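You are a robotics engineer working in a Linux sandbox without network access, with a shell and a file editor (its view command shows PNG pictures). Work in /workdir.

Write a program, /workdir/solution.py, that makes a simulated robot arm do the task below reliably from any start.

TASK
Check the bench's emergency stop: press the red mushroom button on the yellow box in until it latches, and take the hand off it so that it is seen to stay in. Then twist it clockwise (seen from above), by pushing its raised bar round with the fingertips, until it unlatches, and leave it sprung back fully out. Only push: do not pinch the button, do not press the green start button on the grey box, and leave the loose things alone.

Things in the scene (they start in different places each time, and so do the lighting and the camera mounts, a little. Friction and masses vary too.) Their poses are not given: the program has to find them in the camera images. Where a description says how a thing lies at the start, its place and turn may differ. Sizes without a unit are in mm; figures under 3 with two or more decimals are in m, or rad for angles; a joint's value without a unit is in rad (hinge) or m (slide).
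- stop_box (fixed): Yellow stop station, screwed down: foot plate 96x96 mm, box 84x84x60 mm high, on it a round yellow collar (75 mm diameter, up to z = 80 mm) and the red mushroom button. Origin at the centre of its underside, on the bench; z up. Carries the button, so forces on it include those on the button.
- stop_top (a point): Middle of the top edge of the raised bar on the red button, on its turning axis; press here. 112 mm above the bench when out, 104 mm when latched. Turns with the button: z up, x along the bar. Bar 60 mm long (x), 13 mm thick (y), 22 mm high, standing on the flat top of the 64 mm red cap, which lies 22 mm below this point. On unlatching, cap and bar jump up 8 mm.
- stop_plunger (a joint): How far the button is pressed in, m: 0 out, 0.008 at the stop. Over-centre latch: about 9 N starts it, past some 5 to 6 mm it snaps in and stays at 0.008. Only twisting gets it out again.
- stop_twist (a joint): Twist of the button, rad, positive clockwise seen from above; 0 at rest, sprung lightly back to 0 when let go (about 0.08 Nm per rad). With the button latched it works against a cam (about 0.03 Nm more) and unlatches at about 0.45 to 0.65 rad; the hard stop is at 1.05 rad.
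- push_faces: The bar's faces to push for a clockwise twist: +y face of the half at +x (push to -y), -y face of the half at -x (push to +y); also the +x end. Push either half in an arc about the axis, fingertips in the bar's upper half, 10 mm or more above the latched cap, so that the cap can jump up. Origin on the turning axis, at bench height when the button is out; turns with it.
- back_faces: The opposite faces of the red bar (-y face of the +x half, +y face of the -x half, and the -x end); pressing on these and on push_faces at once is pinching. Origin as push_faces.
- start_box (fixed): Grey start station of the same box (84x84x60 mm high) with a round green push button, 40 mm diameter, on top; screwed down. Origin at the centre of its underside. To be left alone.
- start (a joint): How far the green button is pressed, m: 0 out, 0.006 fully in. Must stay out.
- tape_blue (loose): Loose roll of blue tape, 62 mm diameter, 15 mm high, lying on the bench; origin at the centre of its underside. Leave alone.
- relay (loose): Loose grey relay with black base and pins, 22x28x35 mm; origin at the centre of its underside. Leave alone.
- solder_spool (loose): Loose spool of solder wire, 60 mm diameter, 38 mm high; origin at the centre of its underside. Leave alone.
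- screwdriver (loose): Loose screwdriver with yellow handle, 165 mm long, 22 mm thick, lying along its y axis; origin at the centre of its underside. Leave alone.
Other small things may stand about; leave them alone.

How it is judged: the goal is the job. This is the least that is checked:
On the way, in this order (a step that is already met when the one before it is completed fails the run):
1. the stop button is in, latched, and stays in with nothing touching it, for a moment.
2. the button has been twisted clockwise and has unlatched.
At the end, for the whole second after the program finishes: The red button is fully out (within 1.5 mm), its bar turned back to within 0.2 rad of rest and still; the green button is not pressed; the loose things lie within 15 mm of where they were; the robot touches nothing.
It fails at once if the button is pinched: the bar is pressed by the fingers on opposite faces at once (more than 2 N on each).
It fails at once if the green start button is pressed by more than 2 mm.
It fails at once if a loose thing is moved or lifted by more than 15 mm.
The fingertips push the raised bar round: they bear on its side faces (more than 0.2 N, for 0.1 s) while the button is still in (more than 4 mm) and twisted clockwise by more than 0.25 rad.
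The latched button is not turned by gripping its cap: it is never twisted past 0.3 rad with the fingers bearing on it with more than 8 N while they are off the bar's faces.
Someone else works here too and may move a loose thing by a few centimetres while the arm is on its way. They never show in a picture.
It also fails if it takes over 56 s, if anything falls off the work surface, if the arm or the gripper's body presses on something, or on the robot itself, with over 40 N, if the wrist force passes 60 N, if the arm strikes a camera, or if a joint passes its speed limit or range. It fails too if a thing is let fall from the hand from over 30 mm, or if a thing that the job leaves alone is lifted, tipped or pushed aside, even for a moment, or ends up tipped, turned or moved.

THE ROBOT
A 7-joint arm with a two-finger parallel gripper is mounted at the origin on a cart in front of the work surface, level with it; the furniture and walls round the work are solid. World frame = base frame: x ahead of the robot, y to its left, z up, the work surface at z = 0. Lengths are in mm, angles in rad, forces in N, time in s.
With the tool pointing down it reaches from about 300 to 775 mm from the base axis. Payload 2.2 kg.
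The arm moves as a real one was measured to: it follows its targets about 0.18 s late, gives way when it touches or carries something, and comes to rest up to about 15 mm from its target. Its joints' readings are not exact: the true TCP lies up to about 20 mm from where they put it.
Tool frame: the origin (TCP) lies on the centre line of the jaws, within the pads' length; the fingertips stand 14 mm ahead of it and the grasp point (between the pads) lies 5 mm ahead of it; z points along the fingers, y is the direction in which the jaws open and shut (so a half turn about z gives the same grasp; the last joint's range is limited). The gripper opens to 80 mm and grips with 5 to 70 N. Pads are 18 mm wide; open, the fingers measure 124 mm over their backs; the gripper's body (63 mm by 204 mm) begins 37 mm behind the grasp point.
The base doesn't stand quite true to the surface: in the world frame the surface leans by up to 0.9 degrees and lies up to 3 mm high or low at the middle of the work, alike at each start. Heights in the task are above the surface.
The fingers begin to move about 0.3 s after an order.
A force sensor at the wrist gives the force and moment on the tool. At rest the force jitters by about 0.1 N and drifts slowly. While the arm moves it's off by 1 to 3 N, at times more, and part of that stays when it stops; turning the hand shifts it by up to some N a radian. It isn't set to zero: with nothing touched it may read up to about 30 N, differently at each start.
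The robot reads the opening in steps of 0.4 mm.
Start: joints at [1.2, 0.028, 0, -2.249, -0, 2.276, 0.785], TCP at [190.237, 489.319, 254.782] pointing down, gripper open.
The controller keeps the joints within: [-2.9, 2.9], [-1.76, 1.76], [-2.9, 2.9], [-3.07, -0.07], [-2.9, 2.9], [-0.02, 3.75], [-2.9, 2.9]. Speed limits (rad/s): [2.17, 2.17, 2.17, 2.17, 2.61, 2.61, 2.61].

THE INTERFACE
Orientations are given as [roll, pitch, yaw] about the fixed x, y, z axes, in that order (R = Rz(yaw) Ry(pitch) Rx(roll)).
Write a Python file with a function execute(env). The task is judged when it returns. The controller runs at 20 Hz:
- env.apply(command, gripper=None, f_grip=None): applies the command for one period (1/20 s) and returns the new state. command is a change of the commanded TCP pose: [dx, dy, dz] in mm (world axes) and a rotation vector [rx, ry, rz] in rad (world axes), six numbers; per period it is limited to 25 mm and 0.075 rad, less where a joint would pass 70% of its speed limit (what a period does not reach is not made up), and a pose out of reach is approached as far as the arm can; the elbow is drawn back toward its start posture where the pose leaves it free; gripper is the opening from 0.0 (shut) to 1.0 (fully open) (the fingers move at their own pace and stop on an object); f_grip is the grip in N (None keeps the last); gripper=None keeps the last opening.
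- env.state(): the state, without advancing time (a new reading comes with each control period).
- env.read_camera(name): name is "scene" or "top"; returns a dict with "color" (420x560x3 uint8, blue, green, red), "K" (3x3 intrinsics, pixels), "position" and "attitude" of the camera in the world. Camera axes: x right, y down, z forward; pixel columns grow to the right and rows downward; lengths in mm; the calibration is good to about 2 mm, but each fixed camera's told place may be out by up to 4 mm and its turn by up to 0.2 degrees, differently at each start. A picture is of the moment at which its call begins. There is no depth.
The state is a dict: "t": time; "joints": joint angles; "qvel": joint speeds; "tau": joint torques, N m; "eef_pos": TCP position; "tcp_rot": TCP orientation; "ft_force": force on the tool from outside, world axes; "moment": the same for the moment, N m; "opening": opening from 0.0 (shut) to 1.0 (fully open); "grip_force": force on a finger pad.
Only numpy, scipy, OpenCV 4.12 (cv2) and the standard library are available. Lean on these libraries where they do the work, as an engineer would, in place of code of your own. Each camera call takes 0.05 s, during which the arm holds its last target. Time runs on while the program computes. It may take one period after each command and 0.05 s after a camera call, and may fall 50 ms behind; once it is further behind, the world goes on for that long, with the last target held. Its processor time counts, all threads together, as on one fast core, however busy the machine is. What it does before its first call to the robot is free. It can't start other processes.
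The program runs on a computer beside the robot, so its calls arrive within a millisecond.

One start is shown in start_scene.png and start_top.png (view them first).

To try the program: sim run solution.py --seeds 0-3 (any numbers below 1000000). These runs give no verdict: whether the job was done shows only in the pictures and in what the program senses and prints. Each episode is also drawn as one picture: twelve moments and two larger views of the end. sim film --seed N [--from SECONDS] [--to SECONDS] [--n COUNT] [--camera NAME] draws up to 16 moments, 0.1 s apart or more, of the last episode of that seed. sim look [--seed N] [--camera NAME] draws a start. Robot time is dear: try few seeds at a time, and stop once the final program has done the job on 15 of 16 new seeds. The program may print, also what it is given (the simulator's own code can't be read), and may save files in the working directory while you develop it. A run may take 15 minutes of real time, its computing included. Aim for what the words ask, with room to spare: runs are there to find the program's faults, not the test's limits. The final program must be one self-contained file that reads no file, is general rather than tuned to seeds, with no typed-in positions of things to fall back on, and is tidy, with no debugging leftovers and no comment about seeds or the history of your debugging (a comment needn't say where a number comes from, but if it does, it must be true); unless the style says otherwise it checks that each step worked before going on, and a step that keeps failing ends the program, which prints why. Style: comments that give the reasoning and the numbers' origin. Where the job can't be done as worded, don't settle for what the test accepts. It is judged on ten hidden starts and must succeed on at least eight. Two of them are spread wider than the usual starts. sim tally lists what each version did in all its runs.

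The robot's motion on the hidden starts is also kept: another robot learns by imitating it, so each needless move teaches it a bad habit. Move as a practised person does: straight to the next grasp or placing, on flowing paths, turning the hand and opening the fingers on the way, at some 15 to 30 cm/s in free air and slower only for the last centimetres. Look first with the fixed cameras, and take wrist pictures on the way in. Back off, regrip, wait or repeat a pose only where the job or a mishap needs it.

View /workdir/start_scene.png

View /workdir/start_top.png

```bash
cd /workdir; ls -la; sim --help; sim run --help; sim look --help; sim film --help; python3 -V; nproc
```

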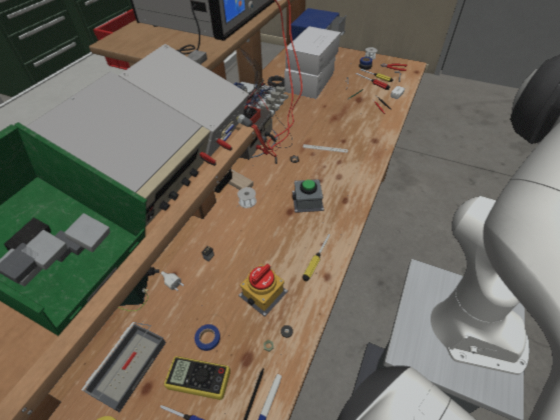

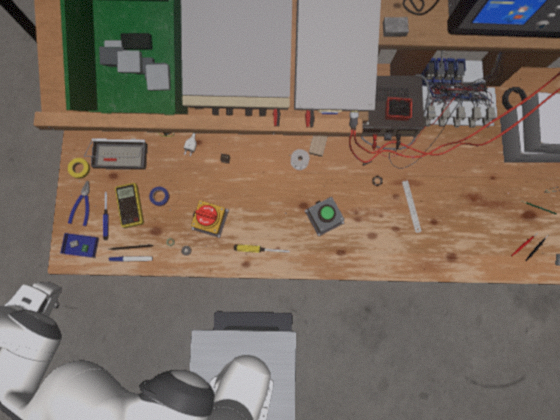

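```text
total 712
drwxr-xr-x  3 agent agent   4096 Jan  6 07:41 .
drwxr-xr-x 23 root  root    4096 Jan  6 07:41 ..
drwxr-xr-x  2 agent agent   4096 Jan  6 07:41 pics
-rw-r--r--  1 agent agent 326341 Jan  1  1970 start_scene.png
-rw-r--r--  1 agent agent 388135 Jan  1  1970 start_top.png
usage: sim [-h] {run,look,film,tally} ...

positional arguments:
  {run,look,film,tally}

options:
  -h, --help            show this help message and exit
usage: sim run [-h] [--seeds SEEDS] [--film] program

positional arguments:
  program

options:
  -h, --help     show this help message and exit
  --seeds SEEDS
  --film
usage: sim look [-h] [--seed SEED] [--camera CAMERA]

options:
  -h, --help       show this help message and exit
  --seed SEED
  --camera CAMERA
usage: sim film [-h] [--seed SEED] [--from START] [--to STOP] [--n N]
                [--camera CAMERA]

options:
  -h, --help       show this help message and exit
  --seed SEED
  --from START
  --to STOP
  --n N
  --camera CAMERA
Python 3.13.15
4
```

```bash
cd /workdir; mkdir -p data; cat > grab.py <<'E'
import numpy as np, cv2, pickle, time, os
def execute(env):
    s=env.state()
    out={'s':s}
    for n in ('scene','top'):
        out[n]=[env.read_camera(n) for i in range(3)]
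    k=len(os.listdir('data'))
    pickle.dump(out,open('data/g%03d.pkl'%k,'wb'))
    print(k,s)
    for n in ('scene','top'):
        c=out[n][0]; print(n,c['K'],c['position'],c['attitude'],c.keys())
E
sim run grab.py --seeds 0-1; ls pics data; for s in 2 3 ; do sim look --seed $s; done; sim tally
```

```text
seed 0: ran (1.6 s)
  peaks (forces smoothed over 0.04 s; joint_speed as a share of its limit): {'wrist_N': 0.05, 'joint_speed': 0.0}
  printed:
    1 {'t': 0.0, 'joints': array([ 1.19987660e+00,  2.67750338e-02,  1.02041142e-04, -2.24801909e+00,
           -1.71539967e-07,  2.27622730e+00,  7.85444190e-01]), 'qvel': array([-0.00158008, -0.00058236, -0.00144437, -0.0008074 ,  0.00054185,
            0.00250747,  0.0003444 ]), 'tau': array([  0.30233431, -28.93899039,   0.37968418,  20.64984539,
             0.46887706,   2.20642974,   0.17330139]), 'eef_pos': array([190.36869652, 489.62667663, 255.53912844]), 'tcp_rot': array([-3.14158998e+00, -1.43317477e-03,  1.19993153e+00]), 'ft_force': array([ 2.53036237,  4.54551106, -7.59345517]), 'moment': array([ 0.11330636, -0.15044379, -0.05359603]), 'grip_force': 0.0, 'opening': 1.0000869565217392}
    scene [[361.90798841   0.         282.01769044]
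     [  0.         361.90798841 206.70067103]
     [  0.           0.           1.        ]] [240.17941145 505.77983632 878.62357277] [-2.44957675  0.01935568 -2.75246636] dict_keys(['color', 'K', 'position', 'attitude'])
    top [[446.05511699   0.         276.32697987]
     [  0.         446.05511699 203.18261981]
     [  0.           0.           1.        ]] [ 281.77270197  -47.92615982 1383.40855358] [-2.9491435  -0.01280237 -1.56684962] dict_keys(['color', 'K', 'position', 'attitude'])
seed 1: ran (1.6 s)
  peaks (forces smoothed over 0.04 s; joint_speed as a share of its limit): {'wrist_N': 0.05, 'joint_speed': 0.0}
  printed:
    0 {'t': 0.0, 'joints': array([ 1.19990490e+00,  2.68009660e-02,  6.25793374e-05, -2.24804726e+00,
            7.82183734e-06,  2.27630215e+00,  7.85388260e-01]), 'qvel': array([-1.33779026e-03,  3.29820632e-05,  1.71682352e-03,  6.25992834e-04,
            7.49836339e-04,  1.24978021e-03,  8.19096115e-04]), 'tau': array([  0.30675471, -28.9060984 ,   0.39549657,  20.68899964,
             0.49817683,   2.21906257,   0.17278639]), 'eef_pos': array([190.37434423, 489.62700499, 255.51987862]), 'tcp_rot': array([-3.14158503e+00, -1.45392208e-03,  1.19997113e+00]), 'ft_force': array([ 0.58908913, -4.55998777, -1.96418952]), 'moment': array([-0.04844192,  0.01122659, -0.05270403]), 'grip_force': 0.0, 'opening': 1.0000869565217392}
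    scene [[361.90798841   0.         282.01769044]
     [  0.         361.90798841 206.70067103]
     [  0.           0.           1.        ]] [255.44759631 523.62727322 883.15153055] [-2.45385183  0.00619285 -2.69050187] dict_keys(['color', 'K', 'position', 'attitude'])
    top [[446.05511699   0.         276.32697987]
     [  0.         446.05511699 203.18261981]
     [  0.           0.           1.        ]] [ 284.04587368  -59.40076269 1380.64919426] [-2.97349706 -0.01508024 -1.59003673] dict_keys(['color', 'K', 'position', 'attitude'])
2 run
data:
g000.pkl
g001.pkl

pics:
picture: /workdir/pics/look_1.png
picture: /workdir/pics/look_2.png
version 1, grab.py: 2 runs, on seeds 0-1; peak wrist force 0 N, highest fall 0 mm, largest shift of a thing to be left alone 0 mm
The program as it stands hasn't run.
```

```bash
cd /workdir; for s in 4 5 6 7; do sim look --seed $s; done; sim look --seed 2 --camera top;sim look --seed 2 --camera wrist; ls -la pics; python3 -c "
import cv2,glob
for f in sorted(glob.glob('pics/*')): print(f,cv2.imread(f).shape)"
```

View /workdir/pics/look_1.png

```text
picture: /workdir/pics/look_3.png
picture: /workdir/pics/look_4.png
picture: /workdir/pics/look_5.png
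picture: /workdir/pics/look_6.png
picture: /workdir/pics/look_7.png
total 2316
drwxr-xr-x 2 agent agent   4096 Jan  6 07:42 .
drwxr-xr-x 4 agent agent   4096 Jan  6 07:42 ..
-rw-r--r-- 1 agent agent 327507 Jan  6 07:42 look_1.png
-rw-r--r-- 1 agent agent 326374 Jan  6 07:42 look_2.png
-rw-r--r-- 1 agent agent 325241 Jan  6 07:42 look_3.png
-rw-r--r-- 1 agent agent 333384 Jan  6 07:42 look_4.png
-rw-r--r-- 1 agent agent 320939 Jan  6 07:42 look_5.png
-rw-r--r-- 1 agent agent 323483 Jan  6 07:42 look_6.png
-rw-r--r-- 1 agent agent 394477 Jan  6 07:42 look_7.png
pics/look_1.png (420, 560, 3)
pics/look_2.png (420, 560, 3)
pics/look_3.png (420, 560, 3)
pics/look_4.png (420, 560, 3)
pics/look_5.png (420, 560, 3)
pics/look_6.png (420, 560, 3)
pics/look_7.png (420, 560, 3)
refused: cameras: scene, top
```

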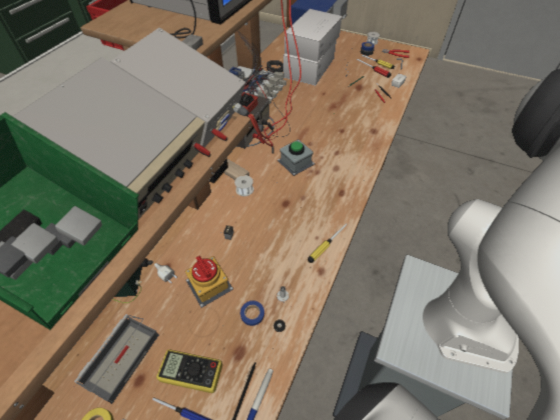

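```bash
cd /workdir; for s in 8 9 10 11 12 13 14 15 16 17 18 19; do sim look --seed $s --camera top; done >/dev/null; python3 -c "
import cv2,numpy as np
ims=[cv2.imread('pics/look_%d.png'%i)[90:300,120:440] for i in range(8,20)]
ims=[cv2.resize(i,None,fx=1.5,fy=1.5,interpolation=cv2.INTER_CUBIC) for i in ims]
cv2.imwrite('m.png',np.vstack([np.hstack(ims[i:i+3]) for i in range(0,12,3)]))
import pickle
rows=[]
for k,(a,b) in ((1,((262,285),(208,217))),):
    d=pickle.load(open('data/g%03d.pkl'%k,'rb'))
    r=[]
    for n,(u,v) in zip(('scene','top'),(a,b)):
        im=d[n][0]['color'][v-35:v+35,u-35:u+35]
        r.append(cv2.resize(im,None,fx=10,fy=10,interpolation=cv2.INTER_NEAREST))
        print(np.std(d[n][0]['color'].astype(float)-d[n][1]['color']), d[n][0]['position']-d[n][1]['position'])
    cv2.imwrite('z.png',np.hstack(r))
"
```

View /workdir/m.png

View /workdir/z.png

```text
[ WARN:0@0.007] global loadsave.cpp:275 findDecoder imread_('pics/look_8.png'): can't open/read file: check file path/integrity
Traceback (most recent call last):
  File "<string>", line 3, in <module>
    ims=[cv2.imread('pics/look_%d.png'%i)[90:300,120:440] for i in range(8,20)]
         ~~~~~~~~~~~~~~~~~~~~~~~~~~~~~~~~^^^^^^^^^^^^^^^^
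TypeError: 'NoneType' object is not subscriptable
```

```text
The path /workdir/m.png does not exist. Please provide a valid path.
```

```text
The path /workdir/z.png does not exist. Please provide a valid path.
```

```bash
cd /workdir; ls -ltr pics; python3 -c "
import cv2,numpy as np,glob,os
fs=sorted(glob.glob('pics/look*'),key=os.path.getmtime)[-12:]
ims=[cv2.imread(f)[90:300,120:440] for f in fs]
ims=[cv2.resize(i,None,fx=1.5,fy=1.5,interpolation=cv2.INTER_CUBIC) for i in ims]
cv2.imwrite('m.png',np.vstack([np.hstack(ims[i:i+3]) for i in range(0,len(ims)//3*3,3)]))
import pickle
rows=[]
for k,(a,b) in ((1,((262,285),(208,217))),):
    d=pickle.load(open('data/g%03d.pkl'%k,'rb'))
    r=[]
    for n,(u,v) in zip(('scene','top'),(a,b)):
        im=d[n][0]['color'][v-35:v+35,u-35:u+35]
        r.append(cv2.resize(im,None,fx=10,fy=10,interpolation=cv2.INTER_NEAREST))
        print(np.std(d[n][0]['color'].astype(float)-d[n][1]['color']), d[n][0]['position']-d[n][1]['position'])
    cv2.imwrite('z.png',np.hstack(r))
"
```

View /workdir/m.png

View /workdir/z.png

```text
total 6940
-rw-r--r-- 1 agent agent 327507 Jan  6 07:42 look_1.png
-rw-r--r-- 1 agent agent 326374 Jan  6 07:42 look_2.png
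-rw-r--r-- 1 agent agent 325241 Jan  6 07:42 look_3.png
-rw-r--r-- 1 agent agent 333384 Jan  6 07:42 look_4.png
-rw-r--r-- 1 agent agent 320939 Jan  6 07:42 look_5.png
-rw-r--r-- 1 agent agent 323483 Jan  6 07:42 look_6.png
-rw-r--r-- 1 agent agent 394477 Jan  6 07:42 look_7.png
-rw-r--r-- 1 agent agent 394266 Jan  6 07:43 look_9.png
-rw-r--r-- 1 agent agent 394048 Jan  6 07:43 look_10.png
-rw-r--r-- 1 agent agent 390499 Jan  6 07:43 look_11.png
-rw-r--r-- 1 agent agent 394721 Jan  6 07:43 look_12.png
-rw-r--r-- 1 agent agent 394733 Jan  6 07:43 look_13.png
-rw-r--r-- 1 agent agent 389300 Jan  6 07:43 look_14.png
-rw-r--r-- 1 agent agent 393428 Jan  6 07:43 look_15.png
-rw-r--r-- 1 agent agent 389274 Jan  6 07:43 look_16.png
-rw-r--r-- 1 agent agent 392986 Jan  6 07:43 look_17.png
-rw-r--r-- 1 agent agent 390324 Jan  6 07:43 look_18.png
-rw-r--r-- 1 agent agent 394287 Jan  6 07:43 look_19.png
-rw-r--r-- 1 agent agent 392133 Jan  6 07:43 look_20.png
1.0815356200711965 [0. 0. 0.]
3.7972177720336635 [0. 0. 0.]
```

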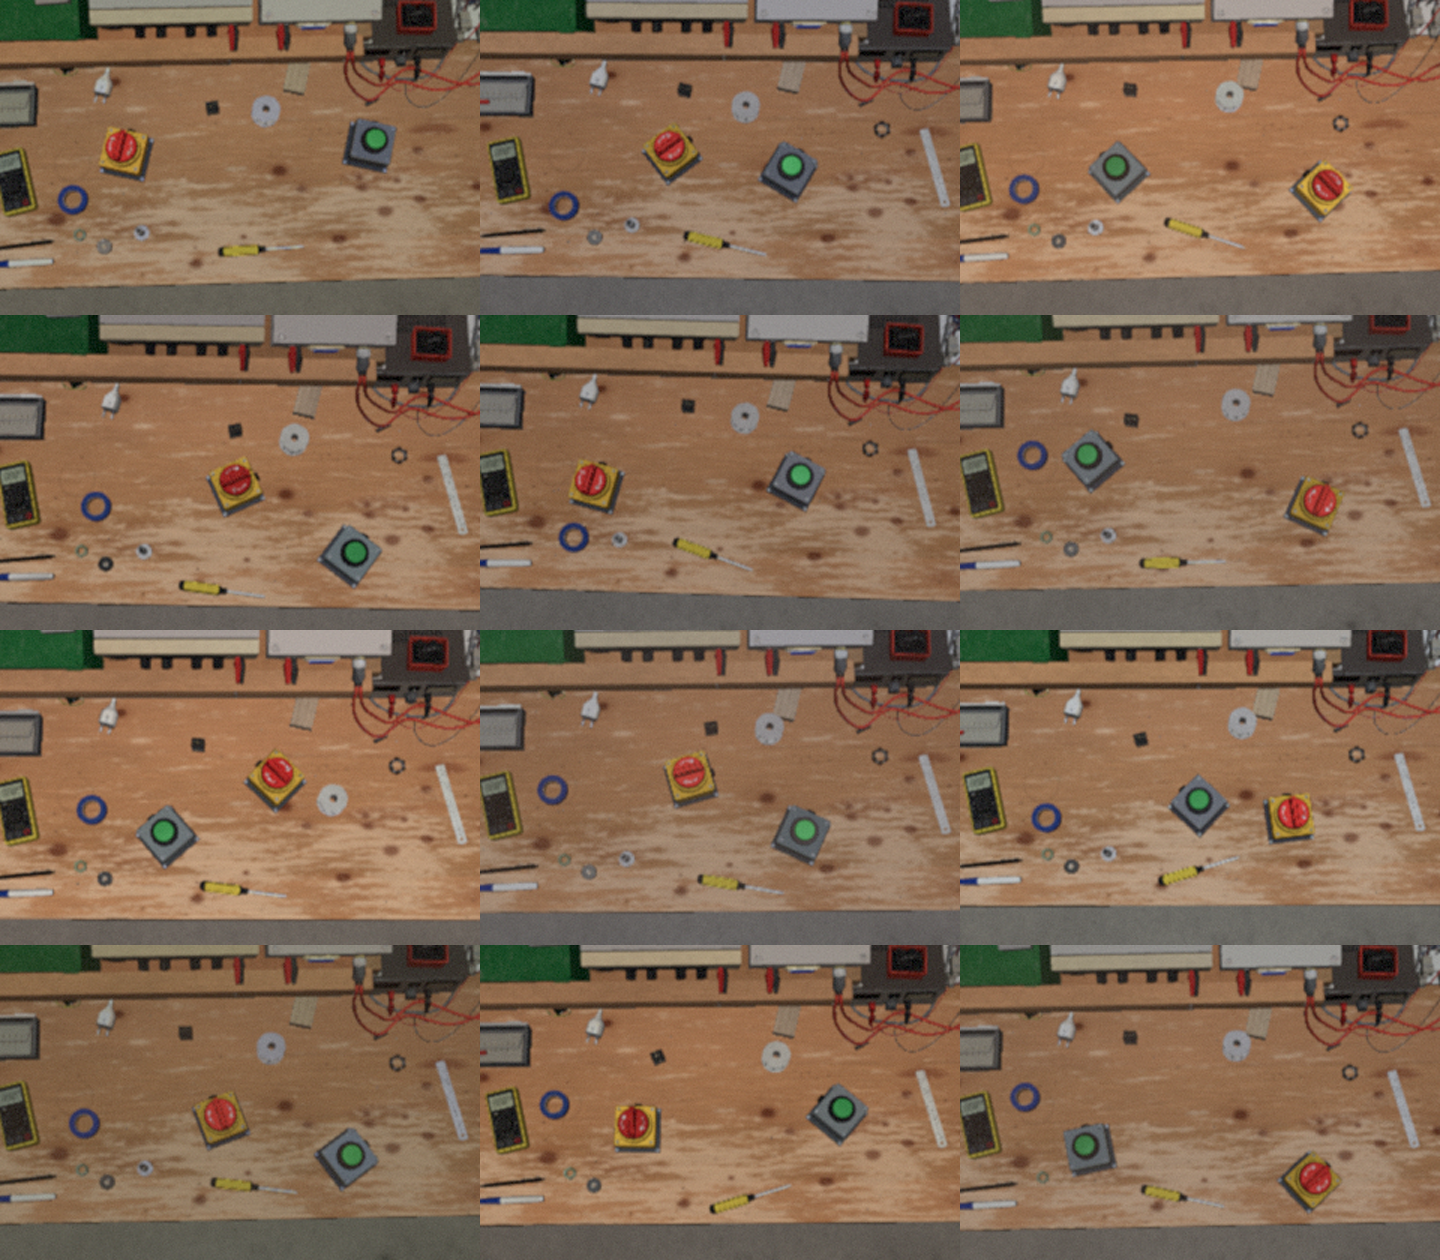

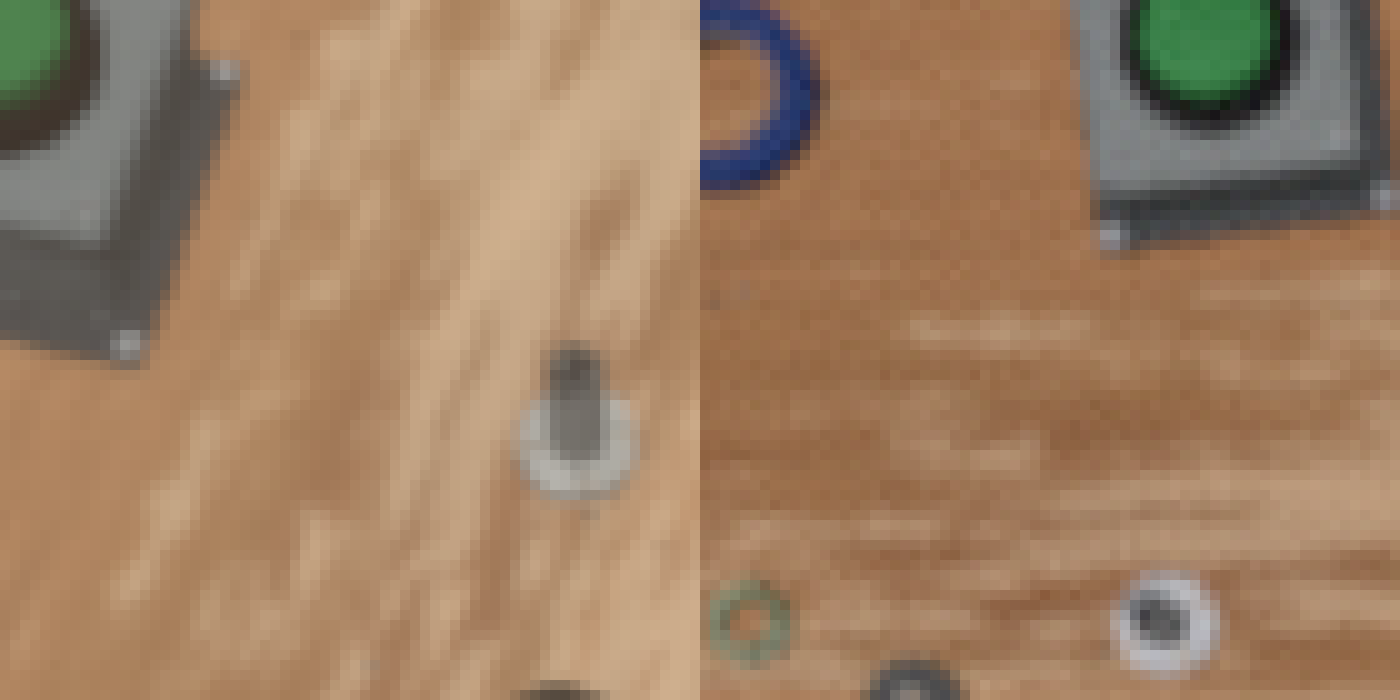

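```bash
cd /workdir; cat > zoom.py <<'E'
import cv2,numpy as np,pickle,glob
def find(im):
    f=im.astype(np.float32);b,g,r=cv2.split(f)
    red=((r>2.2*g)&(r>70)).astype(np.float32)
    yel=((r>2.5*b)&(g>0.62*r)&(r>70)).astype(np.float32)
    s=cv2.blur(red,(17,17))*cv2.blur(yel,(35,35))
    return cv2.minMaxLoc(s)[3]
def crop(im,z=8,h=28):
    u,v=find(im); return cv2.resize(im[v-h:v+h,u-h:u+h],None,fx=z,fy=z,interpolation=cv2.INTER_CUBIC)
if __name__=='__main__':
    ims=[cv2.imread('pics/look_%d.png'%i) for i in (1,2,3,4,5,6,7,9,10,11,14,16)]
    ims=[crop(i,7) for i in ims]
    cv2.imwrite('z.png',np.vstack([np.hstack(ims[i:i+4]) for i in range(0,12,4)]))
E
python3 zoom.py
```

View /workdir/z.png

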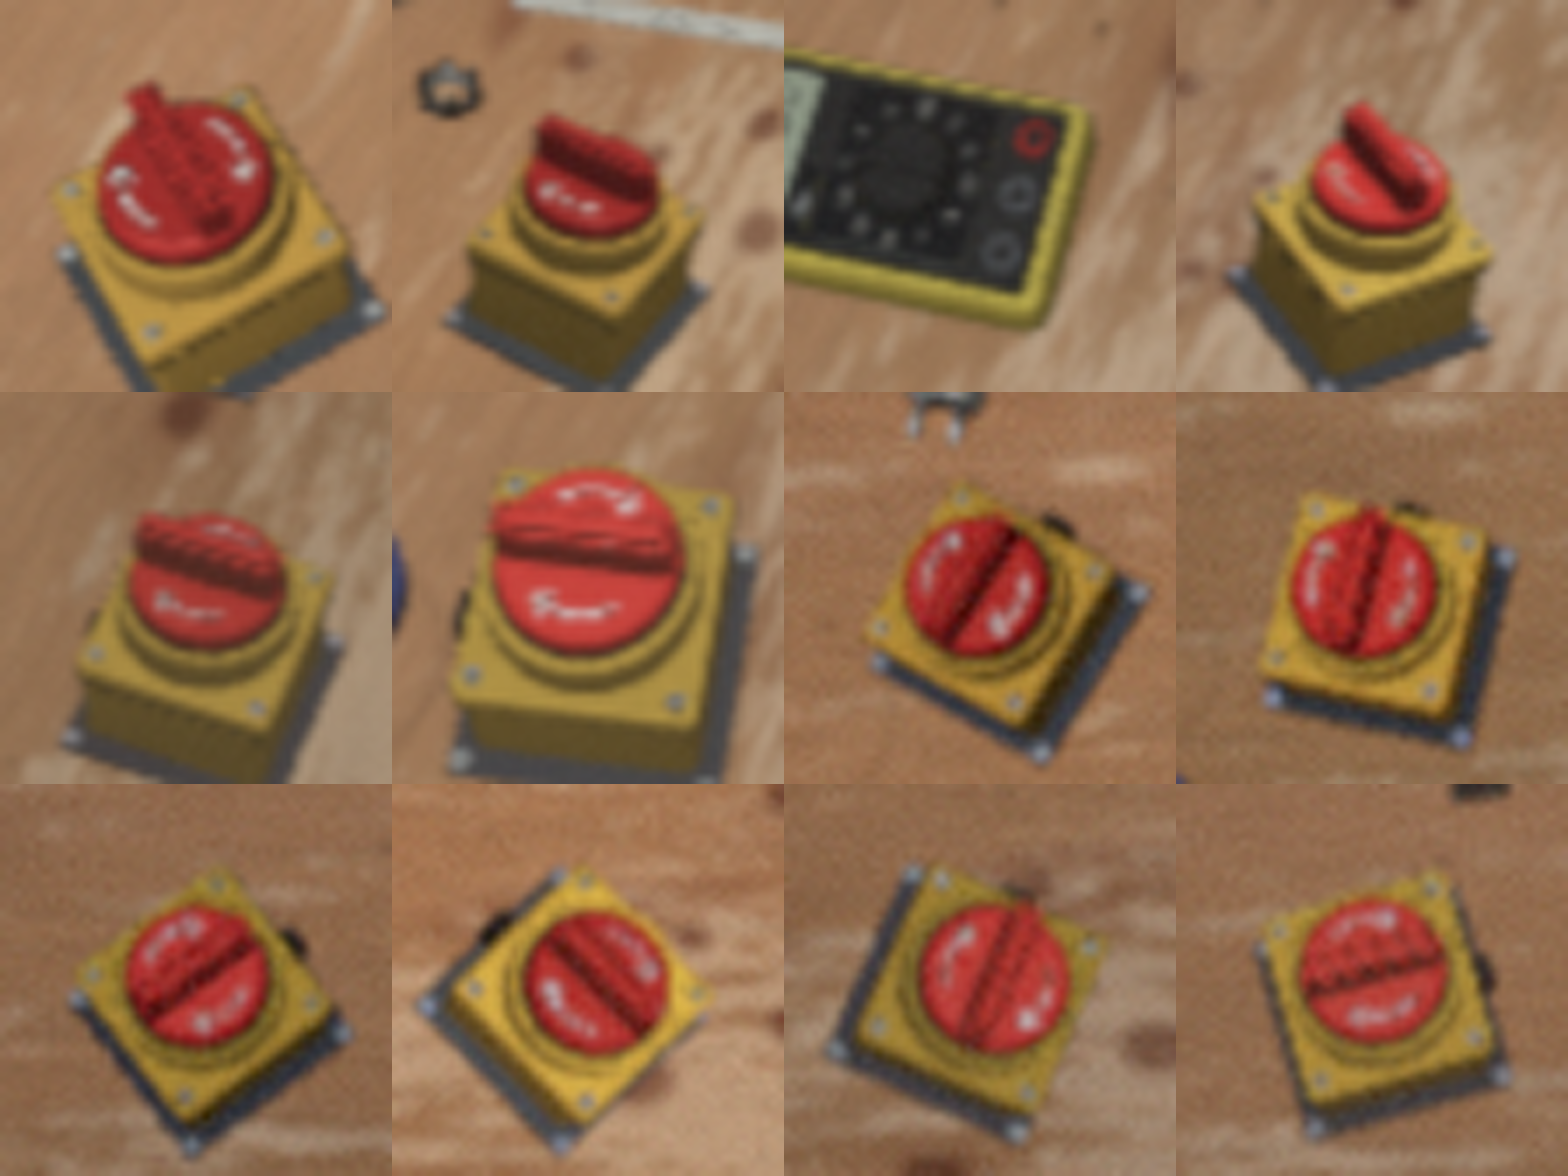

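```bash
cd /workdir; cat > geo.py <<'E'
import cv2,numpy as np,pickle
from scipy.spatial.transform import Rotation as Rot
def proj(c,P):
    R=Rot.from_euler('xyz',c['attitude']).as_matrix()
    q=(np.asarray(P,float)-c['position'])@R
    q=q@np.asarray(c['K']).T
    return q[...,:2]/q[...,2:]
def back(c,uv,z):
    R=Rot.from_euler('xyz',c['attitude']).as_matrix()
    d=R@np.linalg.solve(c['K'],[uv[0],uv[1],1.])
    return c['position']+d*(z-c['position'][2])/d[2]
if __name__=='__main__':
    d=pickle.load(open('data/g001.pkl','rb'))
    out=[]
    for n in ('scene','top'):
        c=d[n][0]; im=cv2.resize(c['color'],None,fx=2,fy=2,interpolation=cv2.INTER_CUBIC)
        for x,z,col in ((400,0,(255,0,0)),(500,0,(255,0,0)),(600,0,(255,0,0)),(700,0,(255,0,0)),(700,150,(0,255,0)),(700,200,(0,255,255)),(700,250,(255,0,255))):
            for y in range(-400,401,100):
                p=proj(c,[x,y,z])*2+.5
                cv2.circle(im,tuple(p.astype(int)),3,col,-1)
        out.append(im)
    cv2.imwrite('z.png',np.vstack(out))
E
python3 geo.py
```

View /workdir/z.png

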